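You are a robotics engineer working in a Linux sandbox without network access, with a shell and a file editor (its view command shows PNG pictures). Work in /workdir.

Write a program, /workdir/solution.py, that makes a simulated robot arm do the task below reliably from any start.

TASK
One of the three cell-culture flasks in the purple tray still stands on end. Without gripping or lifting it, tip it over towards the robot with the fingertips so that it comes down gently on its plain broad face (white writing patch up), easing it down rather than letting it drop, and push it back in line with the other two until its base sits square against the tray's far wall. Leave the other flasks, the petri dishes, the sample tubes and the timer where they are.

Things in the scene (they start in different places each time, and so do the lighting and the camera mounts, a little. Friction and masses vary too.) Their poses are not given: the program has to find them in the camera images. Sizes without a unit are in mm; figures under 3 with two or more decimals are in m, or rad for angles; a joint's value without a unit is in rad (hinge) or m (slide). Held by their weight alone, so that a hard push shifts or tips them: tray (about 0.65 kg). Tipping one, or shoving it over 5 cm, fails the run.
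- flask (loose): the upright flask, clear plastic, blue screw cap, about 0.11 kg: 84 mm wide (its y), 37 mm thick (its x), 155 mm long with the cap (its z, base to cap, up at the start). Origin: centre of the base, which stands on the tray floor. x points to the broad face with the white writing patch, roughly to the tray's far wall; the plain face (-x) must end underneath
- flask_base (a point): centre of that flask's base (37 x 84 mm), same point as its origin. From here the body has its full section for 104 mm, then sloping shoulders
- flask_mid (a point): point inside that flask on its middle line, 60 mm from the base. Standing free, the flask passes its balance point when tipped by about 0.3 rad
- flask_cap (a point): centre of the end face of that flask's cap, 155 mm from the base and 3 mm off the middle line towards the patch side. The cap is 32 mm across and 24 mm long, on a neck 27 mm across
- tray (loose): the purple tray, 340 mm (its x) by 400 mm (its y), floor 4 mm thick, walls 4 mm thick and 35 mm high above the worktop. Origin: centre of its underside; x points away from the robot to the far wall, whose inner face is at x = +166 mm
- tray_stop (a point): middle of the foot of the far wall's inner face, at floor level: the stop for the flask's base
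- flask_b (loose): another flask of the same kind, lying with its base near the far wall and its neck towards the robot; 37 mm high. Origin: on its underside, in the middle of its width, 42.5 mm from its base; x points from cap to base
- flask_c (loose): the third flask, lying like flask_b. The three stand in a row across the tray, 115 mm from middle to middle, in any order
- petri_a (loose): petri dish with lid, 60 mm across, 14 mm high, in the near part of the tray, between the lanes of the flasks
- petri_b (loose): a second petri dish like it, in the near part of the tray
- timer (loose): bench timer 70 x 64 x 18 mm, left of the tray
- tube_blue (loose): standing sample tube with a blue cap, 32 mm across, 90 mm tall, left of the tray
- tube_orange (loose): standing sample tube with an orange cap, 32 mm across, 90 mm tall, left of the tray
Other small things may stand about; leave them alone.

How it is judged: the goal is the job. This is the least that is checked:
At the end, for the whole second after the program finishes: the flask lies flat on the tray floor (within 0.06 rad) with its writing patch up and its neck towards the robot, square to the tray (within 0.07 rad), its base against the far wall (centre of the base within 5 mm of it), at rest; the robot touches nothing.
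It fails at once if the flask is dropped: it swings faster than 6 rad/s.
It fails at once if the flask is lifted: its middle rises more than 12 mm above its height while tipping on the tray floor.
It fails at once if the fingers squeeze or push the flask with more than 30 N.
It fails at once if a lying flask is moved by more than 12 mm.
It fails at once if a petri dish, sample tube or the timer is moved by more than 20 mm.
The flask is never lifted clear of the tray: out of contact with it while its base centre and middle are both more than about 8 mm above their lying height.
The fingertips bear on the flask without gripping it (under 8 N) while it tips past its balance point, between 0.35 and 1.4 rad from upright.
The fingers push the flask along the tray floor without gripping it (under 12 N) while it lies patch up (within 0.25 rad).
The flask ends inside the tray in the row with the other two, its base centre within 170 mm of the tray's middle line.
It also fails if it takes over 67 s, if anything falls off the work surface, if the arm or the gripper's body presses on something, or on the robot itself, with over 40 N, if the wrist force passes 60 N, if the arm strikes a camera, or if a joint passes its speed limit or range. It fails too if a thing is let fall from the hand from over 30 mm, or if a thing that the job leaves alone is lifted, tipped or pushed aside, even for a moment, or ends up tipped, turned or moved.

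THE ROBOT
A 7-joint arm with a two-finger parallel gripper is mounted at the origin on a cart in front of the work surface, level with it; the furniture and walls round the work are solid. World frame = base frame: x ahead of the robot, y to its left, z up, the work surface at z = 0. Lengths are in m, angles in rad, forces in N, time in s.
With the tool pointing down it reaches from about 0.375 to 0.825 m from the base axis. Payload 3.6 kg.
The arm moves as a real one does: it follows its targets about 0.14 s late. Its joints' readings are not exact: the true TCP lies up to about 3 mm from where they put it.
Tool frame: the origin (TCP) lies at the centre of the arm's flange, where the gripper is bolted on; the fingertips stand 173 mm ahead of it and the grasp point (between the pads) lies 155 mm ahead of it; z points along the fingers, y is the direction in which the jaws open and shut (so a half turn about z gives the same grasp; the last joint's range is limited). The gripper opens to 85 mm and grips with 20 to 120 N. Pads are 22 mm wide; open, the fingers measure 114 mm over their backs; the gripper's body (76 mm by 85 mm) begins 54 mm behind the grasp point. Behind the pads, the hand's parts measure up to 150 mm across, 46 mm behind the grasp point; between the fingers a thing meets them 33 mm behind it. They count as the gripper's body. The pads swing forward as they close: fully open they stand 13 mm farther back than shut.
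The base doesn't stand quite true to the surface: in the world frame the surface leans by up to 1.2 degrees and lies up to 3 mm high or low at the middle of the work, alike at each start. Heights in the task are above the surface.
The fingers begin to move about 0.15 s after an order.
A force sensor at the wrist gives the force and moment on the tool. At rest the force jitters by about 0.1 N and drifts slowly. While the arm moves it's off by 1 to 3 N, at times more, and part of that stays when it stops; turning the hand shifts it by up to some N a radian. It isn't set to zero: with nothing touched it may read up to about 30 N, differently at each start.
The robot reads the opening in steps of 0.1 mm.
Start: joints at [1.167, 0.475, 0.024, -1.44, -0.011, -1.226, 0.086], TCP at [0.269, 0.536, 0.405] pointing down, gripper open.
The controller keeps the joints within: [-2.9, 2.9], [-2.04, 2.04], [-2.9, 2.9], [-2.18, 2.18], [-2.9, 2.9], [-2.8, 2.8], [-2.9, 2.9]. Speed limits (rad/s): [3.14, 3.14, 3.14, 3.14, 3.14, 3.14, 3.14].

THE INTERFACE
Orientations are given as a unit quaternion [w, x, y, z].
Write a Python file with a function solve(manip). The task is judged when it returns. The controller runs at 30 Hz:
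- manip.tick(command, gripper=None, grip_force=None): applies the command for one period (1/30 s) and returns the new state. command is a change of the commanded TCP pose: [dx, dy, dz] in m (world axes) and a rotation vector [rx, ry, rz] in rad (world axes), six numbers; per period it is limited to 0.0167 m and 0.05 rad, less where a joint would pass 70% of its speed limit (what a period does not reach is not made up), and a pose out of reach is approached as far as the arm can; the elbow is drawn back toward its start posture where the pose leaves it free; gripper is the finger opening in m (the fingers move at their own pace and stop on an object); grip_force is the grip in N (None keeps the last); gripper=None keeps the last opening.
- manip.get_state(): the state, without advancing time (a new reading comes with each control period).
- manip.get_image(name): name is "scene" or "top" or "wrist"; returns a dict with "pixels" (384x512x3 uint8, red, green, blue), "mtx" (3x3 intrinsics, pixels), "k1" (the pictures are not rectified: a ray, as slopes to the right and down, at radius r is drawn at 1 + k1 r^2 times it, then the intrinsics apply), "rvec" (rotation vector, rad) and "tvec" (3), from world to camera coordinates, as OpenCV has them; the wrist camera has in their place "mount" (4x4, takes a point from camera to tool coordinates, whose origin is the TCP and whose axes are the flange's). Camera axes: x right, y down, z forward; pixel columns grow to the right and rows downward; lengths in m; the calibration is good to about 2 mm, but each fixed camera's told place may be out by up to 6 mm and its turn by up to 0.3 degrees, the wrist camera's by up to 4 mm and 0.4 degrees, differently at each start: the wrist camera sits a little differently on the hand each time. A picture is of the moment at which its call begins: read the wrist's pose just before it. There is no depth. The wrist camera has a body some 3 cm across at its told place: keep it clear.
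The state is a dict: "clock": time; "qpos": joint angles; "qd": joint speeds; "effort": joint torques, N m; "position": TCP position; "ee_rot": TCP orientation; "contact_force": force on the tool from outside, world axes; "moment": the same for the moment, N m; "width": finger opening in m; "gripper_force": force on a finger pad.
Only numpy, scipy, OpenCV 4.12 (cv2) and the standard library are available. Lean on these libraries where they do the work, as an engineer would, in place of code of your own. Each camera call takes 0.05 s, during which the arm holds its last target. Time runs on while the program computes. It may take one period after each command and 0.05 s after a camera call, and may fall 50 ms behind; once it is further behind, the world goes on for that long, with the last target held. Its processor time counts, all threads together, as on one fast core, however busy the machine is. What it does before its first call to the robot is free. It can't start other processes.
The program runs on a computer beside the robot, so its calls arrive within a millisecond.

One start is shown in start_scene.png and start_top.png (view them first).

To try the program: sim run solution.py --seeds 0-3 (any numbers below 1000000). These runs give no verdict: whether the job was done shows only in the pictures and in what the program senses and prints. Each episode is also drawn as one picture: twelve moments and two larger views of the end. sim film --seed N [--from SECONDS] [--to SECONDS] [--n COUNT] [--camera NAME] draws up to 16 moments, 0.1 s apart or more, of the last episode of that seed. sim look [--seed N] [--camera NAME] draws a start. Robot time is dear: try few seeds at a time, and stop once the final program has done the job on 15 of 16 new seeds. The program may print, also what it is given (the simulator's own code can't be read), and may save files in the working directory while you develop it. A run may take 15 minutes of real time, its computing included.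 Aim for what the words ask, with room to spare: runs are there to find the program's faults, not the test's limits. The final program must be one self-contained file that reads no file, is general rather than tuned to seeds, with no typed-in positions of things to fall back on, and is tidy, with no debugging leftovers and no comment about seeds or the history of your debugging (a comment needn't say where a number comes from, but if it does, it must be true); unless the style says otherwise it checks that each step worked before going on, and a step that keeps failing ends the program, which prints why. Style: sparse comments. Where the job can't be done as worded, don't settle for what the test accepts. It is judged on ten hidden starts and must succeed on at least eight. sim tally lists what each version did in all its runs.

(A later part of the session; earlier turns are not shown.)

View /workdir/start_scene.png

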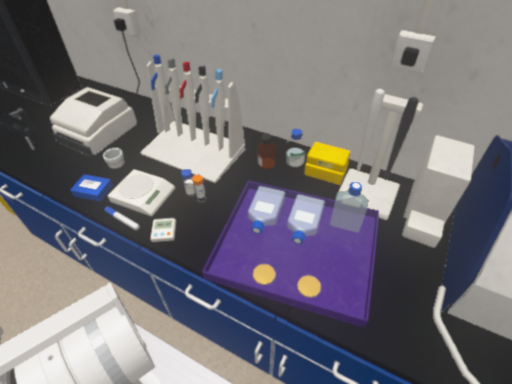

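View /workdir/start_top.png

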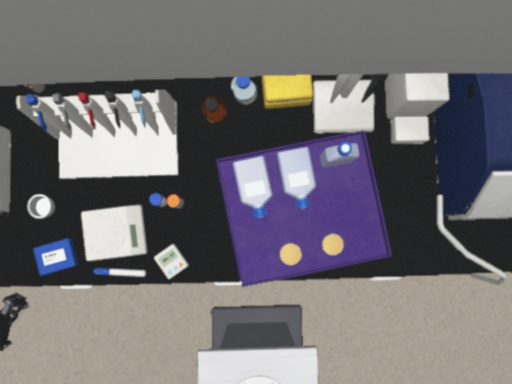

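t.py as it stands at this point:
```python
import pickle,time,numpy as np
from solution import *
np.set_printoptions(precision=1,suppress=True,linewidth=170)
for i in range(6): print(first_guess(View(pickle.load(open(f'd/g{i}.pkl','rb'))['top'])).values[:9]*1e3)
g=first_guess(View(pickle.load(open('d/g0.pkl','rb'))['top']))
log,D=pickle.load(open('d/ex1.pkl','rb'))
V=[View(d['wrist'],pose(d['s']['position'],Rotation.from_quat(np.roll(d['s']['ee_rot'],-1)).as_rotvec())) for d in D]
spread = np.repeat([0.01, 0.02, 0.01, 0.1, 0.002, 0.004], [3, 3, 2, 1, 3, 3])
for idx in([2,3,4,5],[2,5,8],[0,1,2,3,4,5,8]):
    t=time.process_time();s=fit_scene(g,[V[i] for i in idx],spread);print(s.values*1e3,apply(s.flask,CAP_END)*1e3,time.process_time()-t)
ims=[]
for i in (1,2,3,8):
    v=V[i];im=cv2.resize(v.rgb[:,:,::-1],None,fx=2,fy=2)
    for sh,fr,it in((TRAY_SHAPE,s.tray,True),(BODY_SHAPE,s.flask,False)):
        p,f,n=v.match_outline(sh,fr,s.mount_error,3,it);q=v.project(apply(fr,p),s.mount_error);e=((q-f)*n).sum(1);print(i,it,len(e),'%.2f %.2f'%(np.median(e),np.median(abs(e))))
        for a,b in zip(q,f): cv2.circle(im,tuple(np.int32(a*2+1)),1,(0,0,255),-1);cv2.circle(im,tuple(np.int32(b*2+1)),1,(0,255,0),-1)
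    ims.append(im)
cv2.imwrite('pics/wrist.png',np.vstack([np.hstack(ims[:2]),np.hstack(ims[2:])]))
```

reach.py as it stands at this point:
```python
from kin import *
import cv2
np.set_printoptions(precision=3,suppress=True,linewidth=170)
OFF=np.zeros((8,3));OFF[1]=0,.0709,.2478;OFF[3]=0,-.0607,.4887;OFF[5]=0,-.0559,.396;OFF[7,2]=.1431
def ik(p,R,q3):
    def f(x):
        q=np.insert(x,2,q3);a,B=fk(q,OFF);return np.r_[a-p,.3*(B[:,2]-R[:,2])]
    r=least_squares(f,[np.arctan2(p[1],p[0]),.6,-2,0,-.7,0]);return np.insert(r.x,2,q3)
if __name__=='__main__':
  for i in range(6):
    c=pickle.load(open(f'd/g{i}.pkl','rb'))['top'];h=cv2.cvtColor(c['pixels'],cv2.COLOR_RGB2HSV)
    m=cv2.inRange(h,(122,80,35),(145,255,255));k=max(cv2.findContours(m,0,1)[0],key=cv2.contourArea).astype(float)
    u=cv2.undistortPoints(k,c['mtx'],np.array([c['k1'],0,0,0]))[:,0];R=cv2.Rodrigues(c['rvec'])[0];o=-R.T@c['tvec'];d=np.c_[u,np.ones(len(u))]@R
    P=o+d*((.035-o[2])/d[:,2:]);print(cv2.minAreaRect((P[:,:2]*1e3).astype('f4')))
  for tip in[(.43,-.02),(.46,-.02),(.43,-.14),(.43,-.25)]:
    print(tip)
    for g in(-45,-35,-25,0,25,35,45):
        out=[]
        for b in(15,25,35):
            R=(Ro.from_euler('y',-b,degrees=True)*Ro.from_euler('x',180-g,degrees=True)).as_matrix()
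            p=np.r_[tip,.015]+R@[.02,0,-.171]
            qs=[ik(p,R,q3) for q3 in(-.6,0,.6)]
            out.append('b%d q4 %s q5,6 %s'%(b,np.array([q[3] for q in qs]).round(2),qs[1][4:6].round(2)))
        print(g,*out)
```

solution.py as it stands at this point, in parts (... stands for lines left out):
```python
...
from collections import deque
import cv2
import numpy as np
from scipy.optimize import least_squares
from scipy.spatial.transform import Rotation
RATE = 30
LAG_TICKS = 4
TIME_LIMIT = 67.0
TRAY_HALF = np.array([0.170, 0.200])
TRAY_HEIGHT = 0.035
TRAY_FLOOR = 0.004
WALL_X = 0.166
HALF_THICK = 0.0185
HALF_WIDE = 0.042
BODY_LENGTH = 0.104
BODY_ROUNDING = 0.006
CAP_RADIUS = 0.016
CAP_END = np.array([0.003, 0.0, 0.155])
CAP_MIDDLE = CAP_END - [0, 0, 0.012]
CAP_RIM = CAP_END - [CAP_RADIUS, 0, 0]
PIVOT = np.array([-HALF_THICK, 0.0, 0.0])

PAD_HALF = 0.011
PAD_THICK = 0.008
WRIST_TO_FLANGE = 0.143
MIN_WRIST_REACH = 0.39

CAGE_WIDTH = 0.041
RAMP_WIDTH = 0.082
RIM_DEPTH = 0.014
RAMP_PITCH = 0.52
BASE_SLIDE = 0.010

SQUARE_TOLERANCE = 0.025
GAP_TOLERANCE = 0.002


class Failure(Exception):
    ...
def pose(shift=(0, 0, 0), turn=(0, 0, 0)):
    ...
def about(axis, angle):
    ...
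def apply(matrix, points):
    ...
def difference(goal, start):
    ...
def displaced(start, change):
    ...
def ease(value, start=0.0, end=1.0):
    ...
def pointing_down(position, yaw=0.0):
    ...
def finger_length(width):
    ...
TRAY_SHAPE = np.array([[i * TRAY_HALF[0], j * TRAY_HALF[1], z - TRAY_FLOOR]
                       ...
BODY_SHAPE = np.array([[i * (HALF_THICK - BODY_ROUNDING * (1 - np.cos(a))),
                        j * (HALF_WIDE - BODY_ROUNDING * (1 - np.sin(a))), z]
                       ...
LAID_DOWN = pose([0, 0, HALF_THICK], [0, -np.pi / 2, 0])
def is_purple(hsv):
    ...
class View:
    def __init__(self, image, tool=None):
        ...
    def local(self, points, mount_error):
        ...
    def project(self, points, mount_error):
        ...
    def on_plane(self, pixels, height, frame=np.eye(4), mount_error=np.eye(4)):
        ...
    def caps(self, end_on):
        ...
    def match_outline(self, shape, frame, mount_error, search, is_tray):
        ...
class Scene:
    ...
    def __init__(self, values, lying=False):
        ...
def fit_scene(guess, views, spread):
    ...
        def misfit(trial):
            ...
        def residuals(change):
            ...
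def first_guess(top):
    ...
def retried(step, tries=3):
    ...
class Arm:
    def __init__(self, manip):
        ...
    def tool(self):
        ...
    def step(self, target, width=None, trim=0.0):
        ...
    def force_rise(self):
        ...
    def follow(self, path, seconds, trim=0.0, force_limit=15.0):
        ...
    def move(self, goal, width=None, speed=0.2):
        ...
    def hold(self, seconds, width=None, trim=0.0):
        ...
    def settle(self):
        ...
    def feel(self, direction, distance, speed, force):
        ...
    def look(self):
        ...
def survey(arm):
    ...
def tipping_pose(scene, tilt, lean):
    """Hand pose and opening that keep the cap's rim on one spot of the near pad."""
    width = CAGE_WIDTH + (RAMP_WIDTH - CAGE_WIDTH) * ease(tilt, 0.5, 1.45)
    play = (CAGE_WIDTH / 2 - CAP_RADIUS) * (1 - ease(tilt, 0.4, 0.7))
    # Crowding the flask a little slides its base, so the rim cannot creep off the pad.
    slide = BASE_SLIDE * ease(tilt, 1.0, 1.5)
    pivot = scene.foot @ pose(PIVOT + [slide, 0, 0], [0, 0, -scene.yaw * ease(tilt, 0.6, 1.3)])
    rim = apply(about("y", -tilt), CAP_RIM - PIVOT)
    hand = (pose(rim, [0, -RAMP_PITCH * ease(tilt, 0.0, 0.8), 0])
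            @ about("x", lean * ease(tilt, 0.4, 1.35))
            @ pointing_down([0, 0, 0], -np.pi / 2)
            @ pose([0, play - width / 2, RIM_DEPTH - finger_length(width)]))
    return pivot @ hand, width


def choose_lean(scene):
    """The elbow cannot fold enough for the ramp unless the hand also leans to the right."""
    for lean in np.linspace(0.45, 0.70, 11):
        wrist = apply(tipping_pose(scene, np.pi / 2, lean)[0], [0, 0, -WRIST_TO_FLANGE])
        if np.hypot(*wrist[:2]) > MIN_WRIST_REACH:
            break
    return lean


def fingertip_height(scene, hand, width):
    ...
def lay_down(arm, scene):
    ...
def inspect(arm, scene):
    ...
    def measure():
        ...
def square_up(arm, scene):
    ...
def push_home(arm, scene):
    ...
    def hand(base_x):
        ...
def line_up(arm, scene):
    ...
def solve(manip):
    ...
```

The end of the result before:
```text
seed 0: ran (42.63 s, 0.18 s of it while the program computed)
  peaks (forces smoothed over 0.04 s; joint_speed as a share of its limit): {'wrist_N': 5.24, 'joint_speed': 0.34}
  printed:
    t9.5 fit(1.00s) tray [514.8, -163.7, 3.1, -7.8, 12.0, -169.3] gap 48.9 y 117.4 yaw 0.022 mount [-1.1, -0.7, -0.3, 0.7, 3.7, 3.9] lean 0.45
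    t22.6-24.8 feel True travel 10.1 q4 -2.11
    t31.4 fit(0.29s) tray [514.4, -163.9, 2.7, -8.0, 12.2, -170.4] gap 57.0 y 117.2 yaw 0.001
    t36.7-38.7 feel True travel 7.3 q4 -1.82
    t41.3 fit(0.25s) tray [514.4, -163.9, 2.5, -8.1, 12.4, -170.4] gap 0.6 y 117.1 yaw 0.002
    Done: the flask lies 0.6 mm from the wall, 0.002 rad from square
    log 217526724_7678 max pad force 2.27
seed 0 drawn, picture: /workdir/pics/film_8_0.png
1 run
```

```bash
cd /workdir; sim film --seed 0 --from 12 --to 27 --n 16 --camera wrist; ls -t pics | head -3
```

View /workdir/pics/film_8_0.png

```text
picture: /workdir/pics/part_0_0.png
part_0_0.png
film_8_0.png
wrist.png
```

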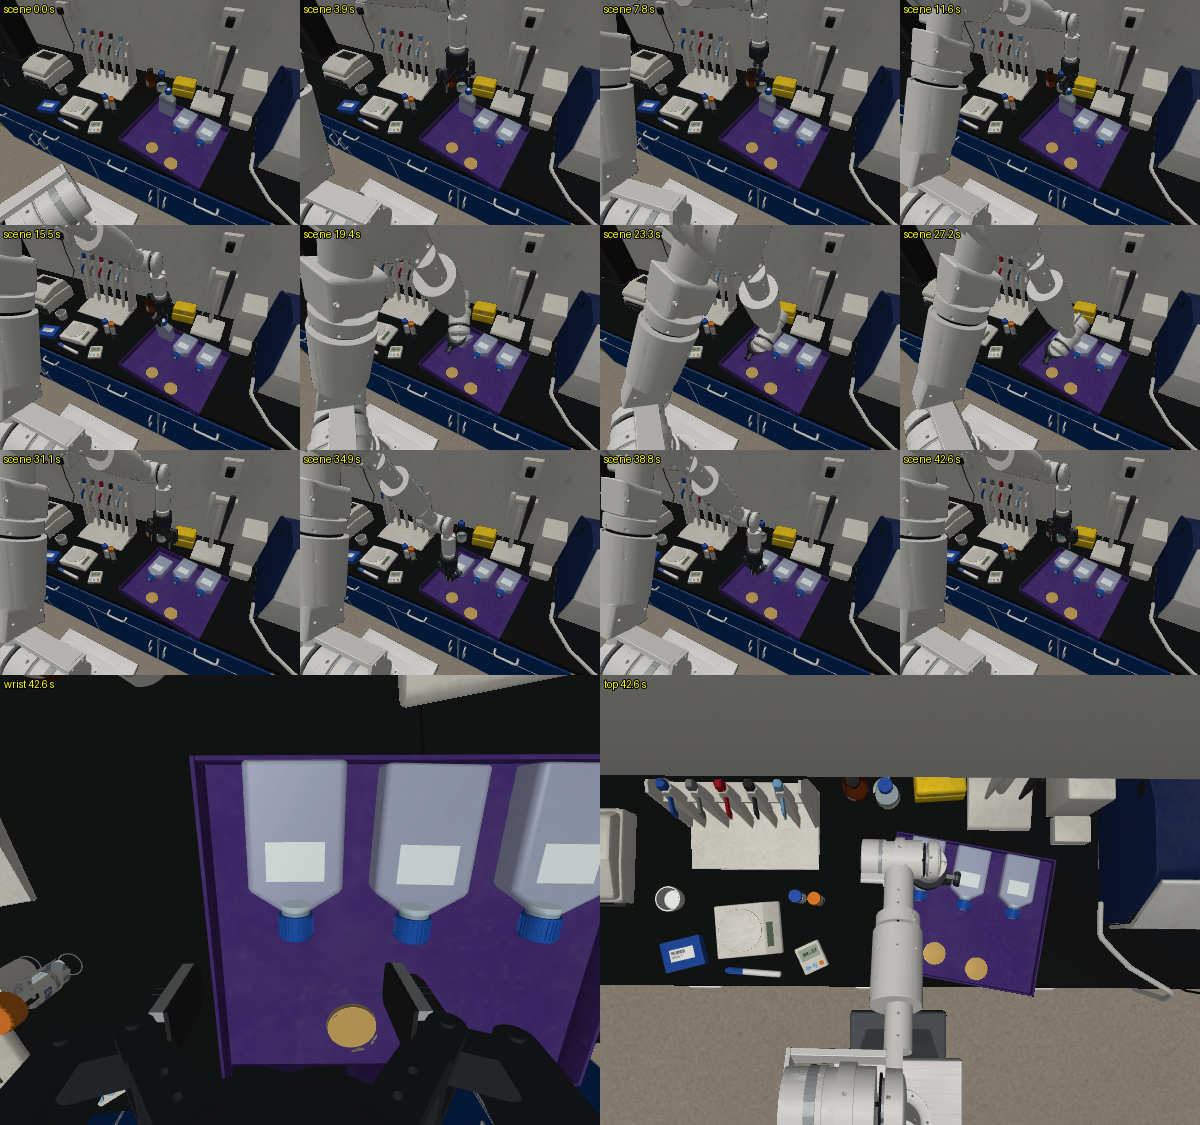

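View /workdir/pics/part_0_0.png

```bash
cd /workdir; cat > lg.py <<'E'
import sys,glob,pickle,numpy as np
from solution import *
np.set_printoptions(precision=1,suppress=True,linewidth=170,floatmode='fixed',sign=' ')
L=pickle.load(open(sorted(glob.glob('d/r_*%s*.pkl'%sys.argv[1]))[-1],'rb'));g=L['log']
a,b,n=map(float,sys.argv[2:5])
for i in range(5,len(g),int(n)):
    l=g[i]
    if a<=l['clock']<=b:
        tip=lambda T:apply(T,[0,0,.16])*1e3
        print('%.2f'%l['clock'],tip(l['tool']),tip(l['tool'])-tip(g[i-4]['target']),l['contact_force'],'w %.1f %s'%(l['width']*1e3,'%.1f'%(g[i-4]['w']*1e3) if g[i-4]['w'] else ''),'gf %.2f'%l['gripper_force'],*l['qpos'].round(2))
E
python3 lg.py 7678 11 28 6;echo; python3 lg.py 7678 34 40 4
```

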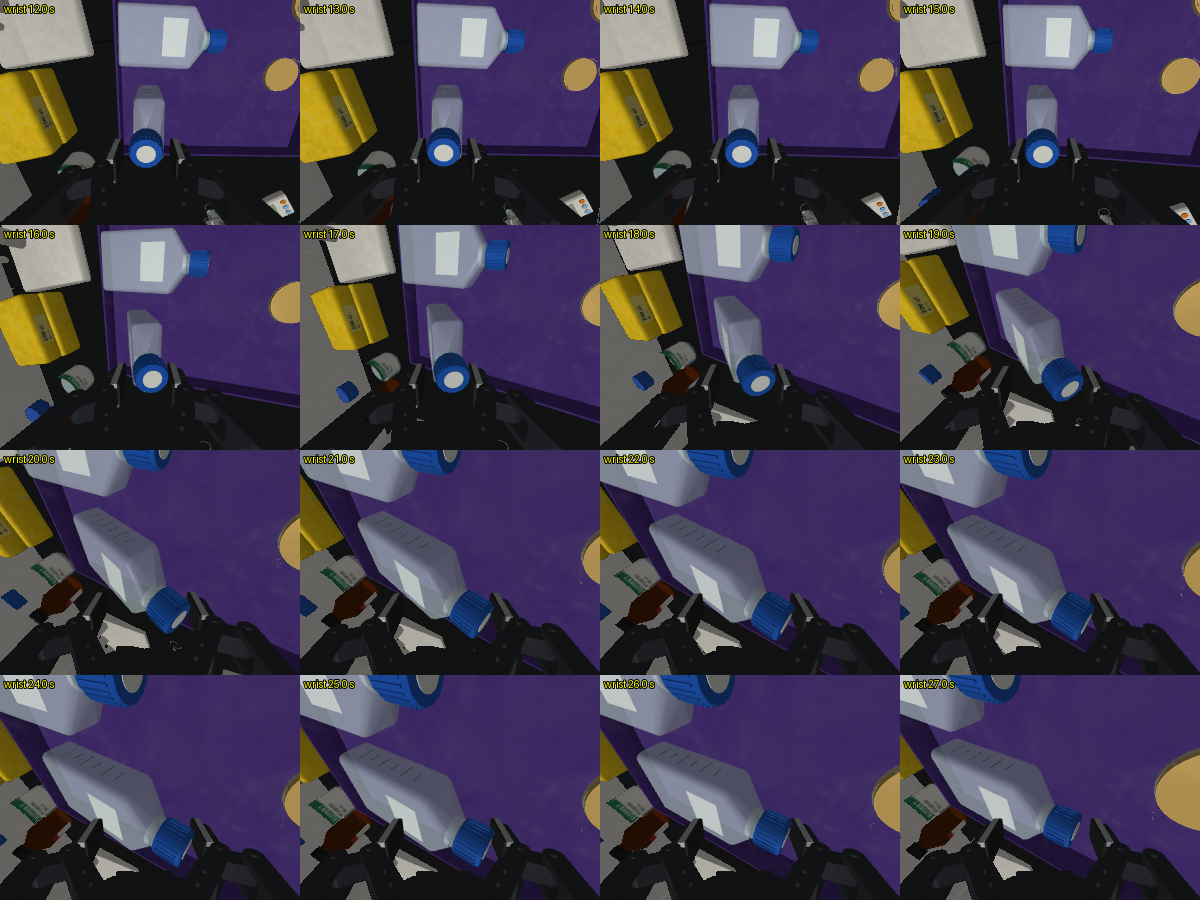

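```text
11.18 [654.9 -66.7 159.3] [-0.1  0.3 -0.3] [  5.2   3.4 -20.4] w 61.0  gf 0.00 0.01 0.68 -0.07 -1.33 0.04 -1.15 1.66
11.38 [654.7 -66.9 154.0] [-0.2  0.2 -0.1] [  5.2   3.1 -20.0] w 61.0  gf 0.00 0.01 0.69 -0.06 -1.34 0.04 -1.13 1.66
11.58 [654.7 -66.9 152.3] [-0.2  0.2 -0.9] [  5.5   3.3 -20.0] w 61.0  gf 0.00 0.0 0.69 -0.05 -1.34 0.03 -1.13 1.67
11.78 [654.5 -67.0 151.2] [-0.4  0.1 -2.0] [  5.9   3.1 -19.8] w 61.0  gf 0.00 -0.0 0.69 -0.05 -1.34 0.03 -1.13 1.67
11.98 [654.5 -67.0 151.0] [-0.4  0.1 -2.3] [  5.9   3.2 -19.9] w 50.4 41.0 gf 0.00 -0.01 0.68 -0.04 -1.34 0.02 -1.13 1.67
12.18 [654.7 -67.0 152.4] [-0.2  0.1 -0.8] [  5.7   3.3 -19.8] w 41.0 41.0 gf 0.00 -0.01 0.68 -0.03 -1.35 0.02 -1.13 1.68
12.38 [654.8 -67.0 153.0] [-0.1  0.1 -0.2] [  5.5   3.7 -19.8] w 41.0 41.0 gf 0.00 -0.01 0.68 -0.03 -1.35 0.01 -1.13 1.68
12.58 [654.5 -67.0 153.2] [-0.1  0.1 -0.0] [  5.7   3.4 -19.9] w 41.0 41.0 gf 0.00 -0.02 0.68 -0.02 -1.35 0.01 -1.13 1.68
12.78 [653.7 -66.8 153.3] [-0.1  0.1 -0.0] [  5.5   3.5 -19.7] w 41.0 41.0 gf 0.00 -0.02 0.67 -0.02 -1.35 0.0 -1.13 1.68
12.98 [652.5 -66.6 153.3] [-0.1  0.1 -0.0] [  5.6   3.2 -19.6] w 41.0 41.0 gf 0.00 -0.02 0.67 -0.01 -1.36 0.0 -1.12 1.69
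13.18 [650.7 -66.4 153.4] [-0.1  0.1 -0.0] [  5.6   3.5 -19.7] w 41.0 41.0 gf 0.00 -0.02 0.67 -0.01 -1.37 -0.0 -1.12 1.69
13.38 [648.7 -66.1 153.5] [-0.1  0.1  0.1] [  5.8   3.2 -19.9] w 41.0 41.0 gf 0.10 -0.02 0.66 -0.01 -1.38 -0.0 -1.11 1.69
13.58 [646.0 -65.7 153.5] [-0.1  0.1  0.0] [  5.7   3.4 -19.6] w 41.0 41.0 gf 0.10 -0.02 0.65 -0.01 -1.39 -0.0 -1.1 1.69
13.78 [643.0 -65.8 153.5] [-0.2 -0.4 -0.0] [  5.8   3.4 -19.5] w 41.0 41.0 gf 0.09 -0.02 0.64 -0.01 -1.41 -0.01 -1.09 1.69
13.98 [639.6 -65.4 153.5] [-0.1 -0.5 -0.1] [  5.4   3.1 -19.0] w 41.0 41.0 gf 0.08 -0.02 0.63 -0.01 -1.43 -0.01 -1.07 1.7
14.18 [636.0 -63.9 153.4] [-0.0  0.4 -0.1] [  5.7   3.4 -19.4] w 41.0 41.0 gf 0.08 -0.02 0.62 -0.01 -1.45 -0.01 -1.05 1.7
14.38 [631.0 -63.3 153.3] [-1.1  0.4 -0.0] [  5.9   2.8 -19.7] w 41.0 41.0 gf 0.07 -0.01 0.61 -0.01 -1.48 -0.01 -1.03 1.7
14.58 [627.1 -62.8 153.1] [-0.6  0.2 -0.0] [  6.0   3.4 -20.1] w 41.0 41.0 gf 0.05 -0.01 0.59 -0.02 -1.51 -0.01 -0.99 1.7
14.78 [622.8 -62.3 152.8] [-0.3  0.1  0.0] [  5.7   3.4 -19.3] w 41.0 41.0 gf 0.04 -0.0 0.57 -0.02 -1.55 -0.01 -0.95 1.7
14.98 [618.0 -61.6 152.3] [-0.2  0.0  0.0] [  5.3   3.4 -19.9] w 41.0 41.0 gf 0.03 0.01 0.55 -0.03 -1.58 -0.01 -0.9 1.7
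15.18 [613.0 -60.9 151.7] [-0.1  0.0  0.0] [  5.6   3.6 -19.6] w 41.0 41.0 gf 0.01 0.02 0.53 -0.04 -1.63 -0.01 -0.85 1.7
15.38 [607.7 -60.1 150.9] [-0.1  0.1  0.0] [  5.6   2.8 -19.6] w 41.0 41.0 gf 0.00 0.03 0.51 -0.05 -1.67 -0.01 -0.8 1.71
15.58 [602.2 -59.1 149.8] [-0.1  0.2 -0.0] [  5.8   2.7 -19.6] w 41.0 41.0 gf 0.00 0.04 0.49 -0.06 -1.72 -0.01 -0.74 1.71
15.78 [596.6 -58.1 148.5] [-0.2  0.4 -0.0] [  6.1   3.6 -19.7] w 41.0 41.0 gf 0.04 0.06 0.47 -0.08 -1.77 -0.01 -0.67 1.72
15.98 [591.0 -57.3 147.1] [-0.2  0.3  0.0] [  5.7   3.5 -19.6] w 41.0 41.0 gf 0.05 0.07 0.45 -0.09 -1.82 -0.01 -0.6 1.72
16.18 [585.8 -56.9 145.6] [-0.0  0.0  0.2] [  5.5   3.1 -19.3] w 41.0 41.0 gf 0.06 0.09 0.43 -0.1 -1.86 -0.01 -0.54 1.72
16.38 [580.6 -56.0 143.8] [-0.1  0.1  0.3] [  5.0   3.0 -19.3] w 41.0 41.0 gf 0.08 0.09 0.42 -0.11 -1.91 0.01 -0.47 1.71
16.58 [575.7 -54.9 142.0] [-0.2  0.5  0.4] [  5.5   3.3 -19.7] w 41.3 41.3 gf 0.08 0.09 0.4 -0.11 -1.96 0.02 -0.4 1.68
16.78 [571.1 -54.0 139.7] [-0.2  0.7  0.4] [  5.3   3.2 -19.4] w 42.0 42.1 gf 0.11 0.07 0.38 -0.09 -2.0 0.05 -0.34 1.65
16.98 [566.7 -53.2 136.9] [-0.1  0.7  0.1] [  5.8   3.3 -19.1] w 43.2 43.2 gf 0.13 0.03 0.37 -0.06 -2.04 0.09 -0.28 1.6
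17.18 [562.3 -52.9 133.8] [-0.2  0.3 -0.1] [  5.2   3.6 -19.6] w 44.7 44.7 gf 0.14 -0.03 0.35 -0.0 -2.07 0.14 -0.24 1.54
17.38 [557.9 -52.3 130.3] [-0.2  0.1 -0.1] [  5.7   3.1 -19.9] w 46.4 46.6 gf 0.15 -0.1 0.34 0.07 -2.1 0.2 -0.2 1.46
17.58 [553.8 -51.5 126.5] [-0.2  0.0 -0.1] [  5.6   3.6 -20.1] w 48.6 48.7 gf 0.16 -0.2 0.33 0.15 -2.13 0.26 -0.18 1.38
17.78 [550.1 -50.9 122.3] [-0.2 -0.1 -0.1] [  5.5   3.5 -19.8] w 50.9 51.0 gf 0.17 -0.29 0.33 0.24 -2.15 0.33 -0.17 1.28
17.98 [546.6 -52.6 118.4] [-0.4 -2.7  0.5] [  4.7   4.0 -20.2] w 53.3 53.5 gf 0.16 -0.38 0.33 0.32 -2.16 0.42 -0.17 1.18
18.18 [544.5 -52.8 116.1] [ 0.4 -3.8  2.7] [  5.8   3.0 -20.7] w 56.0 56.1 gf 0.15 -0.46 0.33 0.39 -2.16 0.51 -0.18 1.07
18.38 [541.7 -52.1 111.4] [ 0.4 -4.0  2.8] [  6.3   3.7 -19.6] w 58.6 58.8 gf 0.20 -0.53 0.34 0.44 -2.17 0.6 -0.19 0.95
18.58 [539.2 -51.4 106.3] [ 0.3 -4.1  2.6] [  5.5   3.5 -19.9] w 61.3 61.4 gf 0.24 -0.59 0.35 0.48 -2.17 0.69 -0.2 0.84
18.78 [537.1 -50.7 101.2] [ 0.2 -4.2  2.4] [  5.6   3.7 -19.8] w 63.9 64.1 gf 0.28 -0.64 0.36 0.52 -2.17 0.77 -0.21 0.73
18.98 [535.2 -50.3  95.8] [-0.0 -4.6  2.0] [  5.5   3.3 -20.5] w 66.4 66.6 gf 0.35 -0.68 0.38 0.54 -2.17 0.83 -0.22 0.65
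19.18 [533.7 -49.5  90.5] [-0.5 -4.5  1.7] [  4.7   3.5 -19.9] w 68.8 68.9 gf 0.40 -0.71 0.4 0.56 -2.17 0.89 -0.23 0.57
19.38 [532.3 -48.7  85.0] [-1.2 -4.3  1.2] [  5.2   3.6 -20.7] w 71.0 71.1 gf 0.39 -0.73 0.42 0.57 -2.17 0.93 -0.24 0.5
19.58 [531.4 -46.7  78.8] [-1.7 -2.9 -0.1] [  6.0   3.3 -20.9] w 73.0 73.1 gf 0.44 -0.75 0.44 0.58 -2.17 0.98 -0.25 0.44
19.78 [532.1 -44.3  73.9] [-0.8 -1.0 -0.3] [  5.8   3.8 -20.6] w 74.8 74.9 gf 0.42 -0.77 0.46 0.59 -2.17 1.01 -0.25 0.39
19.98 [532.5 -43.2  69.3] [-0.3 -0.3 -0.2] [  5.5   3.5 -20.7] w 76.4 76.5 gf 0.42 -0.78 0.48 0.59 -2.17 1.04 -0.26 0.35
20.18 [532.7 -42.5  65.0] [-0.1  0.1 -0.1] [  5.7   3.7 -20.8] w 77.8 77.8 gf 0.41 -0.78 0.49 0.59 -2.16 1.07 -0.26 0.31
20.38 [533.1 -41.4  61.1] [ 0.2  1.0  0.2] [  5.9   3.7 -20.9] w 78.8 78.9 gf 0.41 -0.79 0.51 0.59 -2.16 1.09 -0.26 0.28
20.58 [533.0 -41.9  57.0] [ 0.0  0.4  0.1] [  6.0   3.9 -20.9] w 79.8 79.8 gf 0.39 -0.79 0.52 0.58 -2.16 1.11 -0.26 0.25
20.78 [532.8 -42.8  53.3] [-0.1 -0.7  0.0] [  5.4   3.6 -20.9] w 80.5 80.5 gf 0.39 -0.79 0.53 0.58 -2.16 1.13 -0.26 0.22
20.98 [532.8 -42.3  50.0] [-0.2 -0.3  0.1] [  5.7   3.4 -20.9] w 81.0 81.0 gf 0.39 -0.78 0.54 0.57 -2.16 1.16 -0.26 0.19
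21.18 [532.8 -41.9  47.0] [-0.1  0.2  0.1] [  5.7   4.0 -20.9] w 81.4 81.4 gf 0.39 -0.78 0.55 0.56 -2.15 1.18 -0.26 0.16
21.38 [532.8 -42.1  44.3] [-0.0 -0.1 -0.1] [  5.6   4.1 -21.1] w 81.7 81.7 gf 0.39 -0.77 0.55 0.55 -2.15 1.2 -0.26 0.14
21.58 [532.7 -42.2  42.1] [-0.0 -0.2 -0.1] [  5.7   4.0 -21.4] w 81.8 81.8 gf 0.38 -0.77 0.56 0.54 -2.15 1.21 -0.27 0.11
21.78 [532.6 -42.0  40.5] [-0.0 -0.0 -0.1] [  6.2   4.1 -21.1] w 81.9 81.9 gf 0.38 -0.76 0.56 0.53 -2.15 1.23 -0.27 0.09
21.98 [532.4 -41.8  39.2] [-0.1  0.1 -0.0] [  5.7   3.9 -21.0] w 81.9 82.0 gf 0.39 -0.75 0.56 0.51 -2.15 1.25 -0.28 0.08
22.18 [532.4 -41.8  38.5] [-0.1  0.1  0.0] [  5.8   4.0 -21.2] w 81.9 82.0 gf 0.40 -0.74 0.57 0.5 -2.14 1.26 -0.28 0.06
22.38 [532.3 -41.8  38.2] [-0.1  0.1 -0.1] [  5.9   3.9 -21.1] w 81.9 82.0 gf 0.38 -0.73 0.57 0.48 -2.14 1.27 -0.29 0.05
22.58 [532.3 -41.7  37.9] [-0.2  0.2 -0.3] [  6.0   3.9 -21.2] w 81.9  gf 0.34 -0.72 0.57 0.46 -2.14 1.28 -0.3 0.04
22.78 [532.3 -41.7  37.7] [-0.1  0.2 -0.2] [  6.0   3.8 -21.3] w 81.9  gf 0.39 -0.7 0.57 0.44 -2.14 1.29 -0.31 0.03
22.98 [532.4 -41.8  37.1] [ 0.0  0.1  0.2] [  5.7   3.9 -21.2] w 81.9  gf 0.38 -0.69 0.57 0.42 -2.13 1.3 -0.32 0.02
23.18 [532.4 -41.8  36.0] [-0.0  0.1  0.1] [  5.5   3.8 -21.2] w 81.9  gf 0.40 -0.68 0.57 0.41 -2.13 1.32 -0.33 0.01
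23.38 [532.3 -41.8  34.9] [-0.1  0.1 -0.0] [  5.9   3.8 -21.2] w 81.9  gf 0.38 -0.67 0.57 0.39 -2.13 1.33 -0.34 -0.01
23.58 [532.3 -41.8  33.9] [-0.1  0.1 -0.0] [  6.2   3.9 -21.3] w 81.9  gf 0.38 -0.65 0.58 0.37 -2.12 1.34 -0.35 -0.02
23.78 [532.3 -41.8  32.9] [-0.1  0.1 -0.0] [  6.1   3.8 -20.9] w 81.9  gf 0.38 -0.64 0.58 0.35 -2.12 1.35 -0.35 -0.03
23.98 [532.3 -41.8  31.9] [-0.1  0.1 -0.0] [  5.8   3.7 -21.1] w 81.9  gf 0.38 -0.63 0.58 0.33 -2.12 1.36 -0.36 -0.04
24.18 [532.3 -41.8  30.9] [-0.1  0.1 -0.0] [  5.8   3.8 -21.2] w 81.9  gf 0.38 -0.62 0.58 0.32 -2.12 1.38 -0.37 -0.05
24.38 [532.2 -41.8  29.8] [-0.1  0.1 -0.0] [  5.8   3.5 -21.3] w 81.9  gf 0.38 -0.6 0.59 0.3 -2.11 1.39 -0.38 -0.06
24.58 [532.2 -41.8  28.9] [-0.1  0.1 -0.0] [  6.0   3.8 -20.9] w 81.9  gf 0.44 -0.59 0.59 0.28 -2.11 1.4 -0.39 -0.07
24.78 [532.3 -41.9  28.1] [ 0.0  0.1  0.2] [  4.6   3.5 -17.6] w 81.9  gf 2.21 -0.58 0.59 0.26 -2.11 1.41 -0.4 -0.08
24.98 [532.2 -41.8  28.3] [-0.0  0.1 -0.5] [  6.2   3.4 -18.9] w 81.9  gf 1.32 -0.57 0.59 0.25 -2.11 1.41 -0.41 -0.08
25.18 [531.8 -41.7  28.4] [ 0.1  0.2 -0.3] [  7.4   3.4 -19.8] w 81.9  gf 0.95 -0.55 0.59 0.23 -2.1 1.42 -0.42 -0.09
25.38 [530.8 -41.5  28.4] [-0.0  0.2 -0.3] [  7.3   3.7 -20.1] w 81.9  gf 0.93 -0.54 0.59 0.21 -2.1 1.42 -0.43 -0.09
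25.58 [530.0 -41.5  28.5] [ 0.4  0.0 -0.2] [  7.5   3.8 -20.5] w 81.9  gf 0.75 -0.53 0.59 0.2 -2.1 1.43 -0.44 -0.1
25.78 [529.2 -41.6  28.7] [ 1.1 -0.4 -0.1] [  7.2   4.0 -20.3] w 81.9  gf 0.50 -0.52 0.59 0.18 -2.1 1.44 -0.44 -0.11
25.98 [526.8 -41.0  28.4] [ 0.5 -0.1 -0.4] [  7.8   3.5 -18.8] w 81.9  gf 1.28 -0.51 0.59 0.17 -2.11 1.45 -0.45 -0.12
26.18 [524.5 -40.5  28.5] [ 0.0  0.1 -0.3] [  7.6   3.5 -19.4] w 81.9  gf 0.68 -0.5 0.59 0.15 -2.11 1.46 -0.46 -0.13
26.38 [522.3 -40.1  28.6] [-0.2  0.1 -0.2] [  6.9   3.1 -20.1] w 81.9  gf 0.46 -0.49 0.59 0.14 -2.11 1.47 -0.47 -0.14
26.58 [520.3 -39.8  28.7] [-0.2  0.1 -0.1] [  6.8   3.5 -20.1] w 81.9  gf 0.35 -0.48 0.59 0.12 -2.12 1.47 -0.48 -0.14
26.78 [518.5 -39.5  28.8] [-0.1  0.1 -0.1] [  7.0   3.1 -20.2] w 81.9  gf 0.29 -0.47 0.59 0.11 -2.12 1.48 -0.49 -0.15
26.98 [516.8 -38.8  28.9] [-0.0  0.5 -0.0] [  6.5   3.1 -20.4] w 81.9  gf 0.22 -0.47 0.59 0.09 -2.12 1.49 -0.49 -0.16
27.18 [515.6 -37.3  29.1] [ 0.3  1.8  0.2] [  6.8   3.9 -20.5] w 81.9  gf 0.04 -0.46 0.59 0.08 -2.12 1.5 -0.5 -0.17
27.38 [514.2 -38.2  29.2] [ 0.1  0.7  0.3] [  6.6   3.8 -20.9] w 81.9  gf 0.03 -0.45 0.59 0.07 -2.13 1.5 -0.51 -0.17
27.58 [513.3 -38.5  29.4] [ 0.2  0.2  0.5] [  6.7   3.8 -20.6] w 81.9  gf 0.00 -0.44 0.59 0.05 -2.13 1.51 -0.51 -0.17
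27.78 [512.8 -38.5  29.8] [ 0.1  0.1  0.8] [  6.5   4.0 -20.7] w 81.9  gf 0.00 -0.43 0.59 0.04 -2.13 1.51 -0.52 -0.18
27.98 [511.4 -37.9  30.1] [-1.0  0.6 -0.4] [  6.0   3.6 -21.4] w 81.9  gf 0.00 -0.42 0.59 0.03 -2.13 1.51 -0.53 -0.17

34.10 [471.6 -37.3  25.4] [-0.6  0.4 -0.5] [  9.4   8.1 -19.7] w 12.0  gf 0.00 0.08 0.58 -0.07 -1.99 0.06 -0.59 0.13
34.23 [474.5 -37.7  25.6] [-0.1  0.4 -0.3] [  9.4   8.0 -20.0] w 12.0  gf 0.00 0.08 0.58 -0.07 -1.98 0.06 -0.59 0.13
34.37 [477.6 -38.3  25.7] [ 0.1  0.3 -0.2] [  9.5   7.8 -19.5] w 12.0  gf 0.00 0.07 0.58 -0.07 -1.97 0.06 -0.6 0.13
34.50 [480.2 -39.0  25.6] [-0.6  0.2 -0.2] [  6.9   8.8 -17.5] w 12.0  gf 1.20 0.07 0.59 -0.07 -1.96 0.06 -0.61 0.13
34.63 [484.4 -39.8  25.7] [ 0.0  0.0 -0.1] [  8.6   8.4 -20.2] w 12.0  gf 0.31 0.07 0.59 -0.07 -1.95 0.06 -0.61 0.13
34.77 [488.3 -41.1  25.7] [ 0.0 -0.6  0.0] [  8.9   8.5 -20.3] w 12.0  gf 0.30 0.07 0.6 -0.07 -1.94 0.06 -0.62 0.13
34.90 [492.4 -42.1  25.7] [ 0.0 -1.0  0.1] [  8.2   8.3 -20.3] w 12.0  gf 0.30 0.07 0.6 -0.07 -1.93 0.06 -0.62 0.13
35.03 [496.5 -42.4  25.7] [-0.0 -0.5  0.0] [  8.4   8.3 -20.2] w 12.0  gf 0.51 0.06 0.61 -0.07 -1.92 0.06 -0.63 0.13
35.17 [500.7 -42.9  25.6] [ 0.1 -0.3  0.0] [  8.3   8.2 -20.0] w 12.0  gf 0.46 0.06 0.61 -0.07 -1.91 0.05 -0.63 0.13
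35.30 [504.9 -43.4  25.6] [ 0.1 -0.1  0.0] [  7.5   8.1 -19.1] w 12.0  gf 0.52 0.06 0.62 -0.07 -1.9 0.05 -0.64 0.13
35.43 [508.9 -44.0  25.5] [ 0.1 -0.0  0.0] [  8.4   7.6 -19.9] w 12.0  gf 0.48 0.06 0.62 -0.07 -1.89 0.05 -0.65 0.13
35.57 [512.7 -44.6  25.4] [ 0.1  0.0  0.0] [  8.6   7.8 -19.7] w 12.0  gf 0.47 0.05 0.63 -0.06 -1.88 0.05 -0.65 0.13
35.70 [516.2 -45.2  25.4] [ 0.1  0.0  0.0] [  8.3   8.1 -20.1] w 12.0  gf 0.40 0.05 0.63 -0.06 -1.87 0.05 -0.66 0.13
35.83 [519.4 -45.8  25.4] [ 0.1  0.0 -0.0] [  8.4   8.6 -20.2] w 12.0  gf 0.35 0.05 0.64 -0.06 -1.86 0.05 -0.66 0.13
35.97 [522.2 -46.2  25.3] [ 0.1  0.0  0.0] [  8.8   8.1 -20.0] w 12.0  gf 0.31 0.05 0.64 -0.06 -1.85 0.05 -0.67 0.13
36.10 [524.4 -46.6  25.3] [ 0.0  0.0  0.0] [  8.8   8.1 -20.0] w 12.0  gf 0.31 0.04 0.64 -0.06 -1.84 0.05 -0.67 0.13
36.23 [526.1 -46.9  25.3] [-0.0  0.0  0.0] [  8.7   8.3 -20.5] w 12.0  gf 0.30 0.04 0.64 -0.06 -1.84 0.05 -0.67 0.13
36.37 [527.2 -47.1  25.3] [-0.0  0.0  0.0] [  8.8   8.2 -20.4] w 12.0  gf 0.30 0.04 0.65 -0.06 -1.84 0.05 -0.67 0.13
36.50 [527.6 -47.2  25.3] [-0.0  0.0  0.0] [  8.8   8.4 -20.3] w 12.0  gf 0.30 0.04 0.65 -0.06 -1.84 0.04 -0.67 0.13
36.63 [527.7 -47.2  25.3] [ 0.0  0.0  0.0] [  8.7   8.4 -20.1] w 12.0  gf 0.32 0.04 0.65 -0.06 -1.84 0.04 -0.67 0.13
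36.77 [527.7 -47.2  25.3] [ 0.1  0.0  0.0] [  8.6   8.2 -20.4] w 12.0  gf 0.32 0.04 0.65 -0.06 -1.84 0.04 -0.67 0.13
36.90 [528.1 -47.3  25.4] [ 0.2  0.0  0.1] [  8.9   8.3 -20.2] w 12.0  gf 0.29 0.04 0.65 -0.06 -1.83 0.04 -0.67 0.13
37.03 [528.5 -47.3  25.3] [ 0.1  0.0  0.0] [  8.9   8.2 -20.6] w 12.0  gf 0.31 0.04 0.65 -0.06 -1.83 0.04 -0.68 0.13
37.17 [529.0 -47.4  25.2] [ 0.1  0.0 -0.0] [  8.7   8.3 -20.3] w 12.0  gf 0.31 0.04 0.65 -0.06 -1.83 0.04 -0.68 0.13
37.30 [529.5 -47.5  25.2] [ 0.1  0.0 -0.0] [  8.9   8.0 -20.3] w 12.0  gf 0.31 0.04 0.65 -0.06 -1.83 0.04 -0.68 0.13
37.43 [530.1 -47.6  25.2] [ 0.1  0.0  0.0] [  8.9   8.1 -20.1] w 12.0  gf 0.31 0.04 0.65 -0.06 -1.83 0.04 -0.68 0.13
37.57 [530.6 -47.7  25.2] [ 0.1  0.0  0.0] [  8.8   7.9 -20.5] w 12.0  gf 0.30 0.04 0.65 -0.06 -1.83 0.04 -0.68 0.13
37.70 [531.1 -47.8  25.2] [ 0.1  0.0  0.0] [  8.7   7.9 -20.3] w 12.0  gf 0.30 0.04 0.65 -0.06 -1.83 0.04 -0.68 0.13
37.83 [531.6 -47.9  25.2] [ 0.1  0.0  0.0] [  8.7   8.2 -20.1] w 12.0  gf 0.30 0.04 0.65 -0.06 -1.82 0.04 -0.68 0.13
37.97 [532.2 -48.0  25.2] [ 0.1  0.0  0.0] [  8.5   8.1 -20.3] w 12.0  gf 0.30 0.04 0.65 -0.06 -1.82 0.04 -0.68 0.13
38.10 [532.7 -48.1  25.2] [ 0.1  0.0  0.0] [  8.8   8.1 -19.8] w 12.0  gf 0.31 0.04 0.65 -0.05 -1.82 0.04 -0.68 0.13
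38.23 [533.2 -48.2  25.2] [ 0.1  0.0  0.0] [  8.7   7.9 -20.2] w 12.0  gf 0.31 0.04 0.65 -0.05 -1.82 0.04 -0.68 0.13
38.37 [533.7 -48.2  25.2] [ 0.1  0.0  0.0] [  9.1   7.9 -20.1] w 12.0  gf 0.30 0.04 0.65 -0.05 -1.82 0.04 -0.68 0.13
38.50 [534.3 -48.3  25.2] [ 0.1  0.0  0.0] [  8.9   8.1 -20.2] w 12.0  gf 0.30 0.04 0.65 -0.05 -1.82 0.04 -0.68 0.13
38.63 [534.6 -48.4  25.1] [-0.1  0.0 -0.0] [  7.8   8.6 -19.4] w 12.0  gf 0.77 0.04 0.65 -0.05 -1.82 0.04 -0.69 0.13
38.77 [534.6 -48.4  25.1] [-0.7  0.1 -0.0] [  6.0   8.7 -17.3] w 12.0  gf 1.88 0.04 0.65 -0.05 -1.82 0.04 -0.69 0.13
38.90 [534.6 -48.4  25.1] [-0.2  0.0 -0.0] [  5.9   8.9 -17.4] w 12.0  gf 1.86 0.04 0.65 -0.05 -1.82 0.04 -0.69 0.13
39.03 [534.4 -48.6  24.0] [ 2.3 -0.6 -1.2] [  9.7   7.7 -20.2] w 12.0  gf 0.00 0.04 0.65 -0.05 -1.82 0.04 -0.68 0.13
39.17 [529.7 -47.7  23.7] [ 1.7 -0.4 -1.6] [  8.8   8.6 -20.1] w 12.0  gf 0.00 0.04 0.65 -0.05 -1.83 0.04 -0.67 0.13
39.30 [526.0 -47.1  24.7] [ 0.7 -0.3 -0.5] [  9.1   8.2 -20.1] w 12.0  gf 0.00 0.04 0.64 -0.06 -1.84 0.04 -0.67 0.13
39.43 [525.1 -46.8  29.1] [-0.0 -0.0  0.9] [  9.4   7.9 -19.8] w 12.0  gf 0.00 0.04 0.64 -0.06 -1.84 0.04 -0.68 0.13
39.57 [522.7 -46.5  38.6] [-2.6  0.2 -0.1] [  8.9   8.3 -20.5] w 12.0  gf 0.00 0.04 0.62 -0.06 -1.84 0.04 -0.7 0.13
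39.70 [523.9 -46.1  51.5] [-1.5  0.5 -0.3] [ 10.2   8.1 -19.7] w 12.0  gf 0.00 0.05 0.6 -0.06 -1.83 0.04 -0.73 0.14
39.83 [525.1 -46.2  61.6] [-0.5  0.3 -0.7] [  9.6   8.1 -19.6] w 12.0  gf 0.00 0.05 0.58 -0.06 -1.82 0.04 -0.75 0.14
39.97 [525.9 -46.3  66.1] [ 0.1  0.2  0.5] [  8.8   8.2 -20.4] w 13.4 85.0 gf 0.00 0.05 0.58 -0.06 -1.82 0.04 -0.76 0.14
```

```bash
cd /workdir; cat > t.py <<'E'
import pickle
from solution import *
d=pickle.load(open('d/g0.pkl','rb'));ims=[]
for n in('top','scene'):
    v=View(d[n]);im=cv2.resize((255*(v.rgb[:,:,::-1]/255)**.6).astype('u1'),None,fx=3,fy=3)
    for x in(.3,.4,.5,.6,.7):
        for y in(-.4,-.5):
            p=np.int32(3*v.project(np.array([[x,y,z] for z in(0,.1,.2,.3,.4)]),np.eye(4)))
            c=(0,0,255) if y==-.5 else (0,200,0)
            cv2.polylines(im,[p],0,c,1);[cv2.circle(im,tuple(q),3,c,-1) for q in p];cv2.putText(im,f'{x},{y}',tuple(p[0]+[-40,16]),0,.45,(0,255,255))
    ims.append(im[100:1100,850:])
cv2.imwrite('pics/top.png',np.hstack(ims))
E
python3 t.py
cat > path.py <<'E'
from reach import *
import solution as S
FL=Ro.from_euler('z',np.pi)
def ik(T,q0):
    R=Ro.from_matrix(T[:3,:3])
    def f(x):
        a,B=fk(np.insert(x,2,0),OFF);return np.r_[a-T[:3,3],.3*(Ro.from_matrix(B)*FL*R.inv()).as_rotvec()]
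    return np.insert(least_squares(f,np.delete(q0,2)).x,2,0)
for tx,ty,lane in((.49,-.05,.115),(.51,-.05,.115),(.49,-.15,.115),(.49,-.12,0),(.49,-.1,-.115),(.49,-.18,-.115),(.525,-.18,-.115)):
  for yaw in(-.2,0,.2):
    s=S.Scene([tx,ty,.004,0,0,yaw,.112,lane,0]+[0]*6);l=S.choose_lean(s);q=np.array([0,.6,0,-1.4,0,-1.1,1.6]);Q=[];W=[]
    for t in np.linspace(0,1.45,16):
        T,w=S.tipping_pose(s,t,l);q=ik(T,q);Q.append(q);W.append(S.apply(T,[0,0,-.143]))
    Q=np.array(Q);print(tx,ty,lane,yaw,'lean',np.round(l,2),'q4 %.2f@%d'%(Q[:,3].min(),Q[:,3].argmin()),'q6 %.2f'%Q[:,5].max(),'dq %.2f'%abs(np.diff(Q,axis=0)).max(),'wrist',W[5],W[8],W[11],W[-1])
cap=np.array([[.003+.016*np.cos(a),.016*np.sin(a),z] for a in np.linspace(0,6.283,60) for z in np.linspace(.125,.155,20)])
body=np.array([[.0185,y,z] for y in np.linspace(-.042,.042,60) for z in np.linspace(.04,.125,80) if abs(y)<.042-(z-.104)*1.3])
for t in np.linspace(0,1.5,16):
    T,w=S.tipping_pose(s,t,.65);F=s.foot@S.pose(S.PIVOT+[S.BASE_SLIDE*S.ease(t,1,1.5),0,0],[0,-t,0])@S.pose(-S.PIVOT)
    P=S.apply(np.linalg.inv(T)@F,np.r_[cap,body]);L=S.finger_length(w)
    print('%.1f far clear %.1f'%(t,1e3*np.linalg.norm(np.maximum(abs(P-[0,-w/2-.004,L-.025])-[.011,.004,.025],0),axis=1).min()),end='; ')
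E
python3 - <<'E'
s=open('solution.py').read()
s=s.replace("RAMP_PITCH * ease(tilt, 0.0, 0.8)","RAMP_PITCH * np.sin(min(tilt / 1.3, 1) * np.pi / 2)").replace("ease(tilt, 0.4, 1.35)","ease(tilt, 0.1, 1.1)").replace("RAMP_PITCH = 0.52","RAMP_PITCH = 0.56").replace("np.linspace(0.45, 0.70, 11)","np.linspace(0.3, 0.7, 17)").replace("MIN_WRIST_REACH = 0.39","MIN_WRIST_REACH = 0.42").replace("ease(tilt, 0.5, 1.45)","ease(tilt, 0.4, 1.45)")
open('solution.py','w').write(s)
E
python3 path.py
```

View /workdir/pics/top.png

```text
0.49 -0.05 0.115 -0.2 lean 0.7 q4 -2.20@15 q6 -0.44 dq 0.42 wrist [0.454 0.005 0.428] [ 0.386 -0.064  0.363] [ 0.353 -0.098  0.296] [ 0.345 -0.094  0.238]
0.49 -0.05 0.115 0 lean 0.7 q4 -2.15@15 q6 -0.54 dq 0.33 wrist [ 0.444 -0.003  0.428] [ 0.39  -0.085  0.363] [ 0.365 -0.124  0.296] [ 0.357 -0.122  0.238]
0.49 -0.05 0.115 0.2 lean 0.7 q4 -2.09@15 q6 -0.62 dq 0.29 wrist [ 0.435 -0.014  0.428] [ 0.399 -0.104  0.363] [ 0.383 -0.147  0.296] [ 0.374 -0.147  0.238]
0.51 -0.05 0.115 -0.2 lean 0.7 q4 -2.15@15 q6 -0.45 dq 0.41 wrist [0.474 0.005 0.428] [ 0.406 -0.064  0.363] [ 0.373 -0.098  0.296] [ 0.365 -0.094  0.238]
0.51 -0.05 0.115 0 lean 0.7 q4 -2.10@15 q6 -0.56 dq 0.32 wrist [ 0.464 -0.003  0.428] [ 0.41  -0.085  0.363] [ 0.385 -0.124  0.296] [ 0.377 -0.122  0.238]
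0.51 -0.05 0.115 0.2 lean 0.7 q4 -2.04@15 q6 -0.64 dq 0.28 wrist [ 0.455 -0.014  0.428] [ 0.419 -0.104  0.363] [ 0.403 -0.147  0.296] [ 0.394 -0.147  0.238]
0.49 -0.15 0.115 -0.2 lean 0.7 q4 -2.10@15 q6 -0.56 dq 0.32 wrist [ 0.454 -0.095  0.428] [ 0.386 -0.164  0.363] [ 0.353 -0.198  0.296] [ 0.345 -0.194  0.238]
0.49 -0.15 0.115 0 lean 0.7 q4 -2.04@15 q6 -0.64 dq 0.28 wrist [ 0.444 -0.103  0.428] [ 0.39  -0.185  0.363] [ 0.365 -0.224  0.296] [ 0.357 -0.222  0.238]
0.49 -0.15 0.115 0.2 lean 0.6 q4 -2.04@15 q6 -0.68 dq 0.23 wrist [ 0.433 -0.104  0.43 ] [ 0.391 -0.185  0.372] [ 0.369 -0.226  0.311] [ 0.36  -0.226  0.253]
0.49 -0.12 0 -0.2 lean 0.7 q4 -2.03@15 q6 -0.63 dq 0.28 wrist [ 0.431 -0.178  0.428] [ 0.363 -0.247  0.363] [ 0.33  -0.281  0.296] [ 0.322 -0.277  0.238]
0.49 -0.12 0 0 lean 0.48 q4 -2.04@15 q6 -0.65 dq 0.21 wrist [ 0.443 -0.167  0.432] [ 0.381 -0.224  0.382] [ 0.347 -0.254  0.327] [ 0.338 -0.253  0.269]
0.49 -0.12 0 0.2 lean 0.32 q4 -2.03@15 q6 -0.68 dq 0.17 wrist [ 0.449 -0.161  0.434] [ 0.393 -0.213  0.391] [ 0.36  -0.242  0.342] [ 0.35  -0.243  0.283]
0.49 -0.1 -0.115 -0.2 lean 0.45 q4 -2.04@15 q6 -0.64 dq 0.21 wrist [ 0.412 -0.247  0.432] [ 0.34  -0.288  0.384] [ 0.3   -0.309  0.33 ] [ 0.291 -0.306  0.271]
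0.49 -0.1 -0.115 0 lean 0.3 q4 -1.98@15 q6 -0.66 dq 0.17 wrist [ 0.442 -0.245  0.434] [ 0.376 -0.282  0.392] [ 0.337 -0.302  0.344] [ 0.327 -0.301  0.285]
0.49 -0.1 -0.115 0.2 lean 0.3 q4 -1.85@15 q6 -0.78 dq 0.14 wrist [ 0.472 -0.251  0.434] [ 0.415 -0.301  0.392] [ 0.38  -0.328  0.344] [ 0.371 -0.329  0.285]
0.49 -0.18 -0.115 -0.2 lean 0.3 q4 -1.96@15 q6 -0.63 dq 0.17 wrist [ 0.414 -0.312  0.434] [ 0.342 -0.335  0.392] [ 0.3   -0.347  0.344] [ 0.291 -0.345  0.285]
0.49 -0.18 -0.115 0 lean 0.3 q4 -1.83@15 q6 -0.76 dq 0.14 wrist [ 0.442 -0.325  0.434] [ 0.376 -0.362  0.392] [ 0.337 -0.382  0.344] [ 0.327 -0.381  0.285]
0.49 -0.18 -0.115 0.2 lean 0.3 q4 -1.70@15 q6 -0.87 dq 0.12 wrist [ 0.472 -0.331  0.434] [ 0.415 -0.381  0.392] [ 0.38  -0.408  0.344] [ 0.371 -0.409  0.285]
0.525 -0.18 -0.115 -0.2 lean 0.3 q4 -1.90@15 q6 -0.62 dq 0.16 wrist [ 0.449 -0.312  0.434] [ 0.377 -0.335  0.392] [ 0.335 -0.347  0.344] [ 0.326 -0.345  0.285]
0.525 -0.18 -0.115 0 lean 0.3 q4 -1.77@15 q6 -0.75 dq 0.14 wrist [ 0.477 -0.325  0.434] [ 0.411 -0.362  0.392] [ 0.372 -0.382  0.344] [ 0.362 -0.381  0.285]
0.525 -0.18 -0.115 0.2 lean 0.3 q4 -1.63@15 q6 -0.89 dq 0.12 wrist [ 0.507 -0.331  0.434] [ 0.45  -0.381  0.392] [ 0.415 -0.408  0.344] [ 0.406 -0.409  0.285]
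0.0 far clear 4.5; 0.1 far clear 4.1; 0.2 far clear 3.5; 0.3 far clear 2.9; 0.4 far clear 2.2; 0.5 far clear 3.5; 0.6 far clear 7.2; 0.7 far clear 10.8; 0.8 far clear 13.9; 0.9 far clear 16.7; 1.0 far clear 18.9; 1.1 far clear 19.7; 1.2 far clear 18.7; 1.3 far clear 15.4; 1.4 far clear 9.8; 1.5 far clear 2.6;
```

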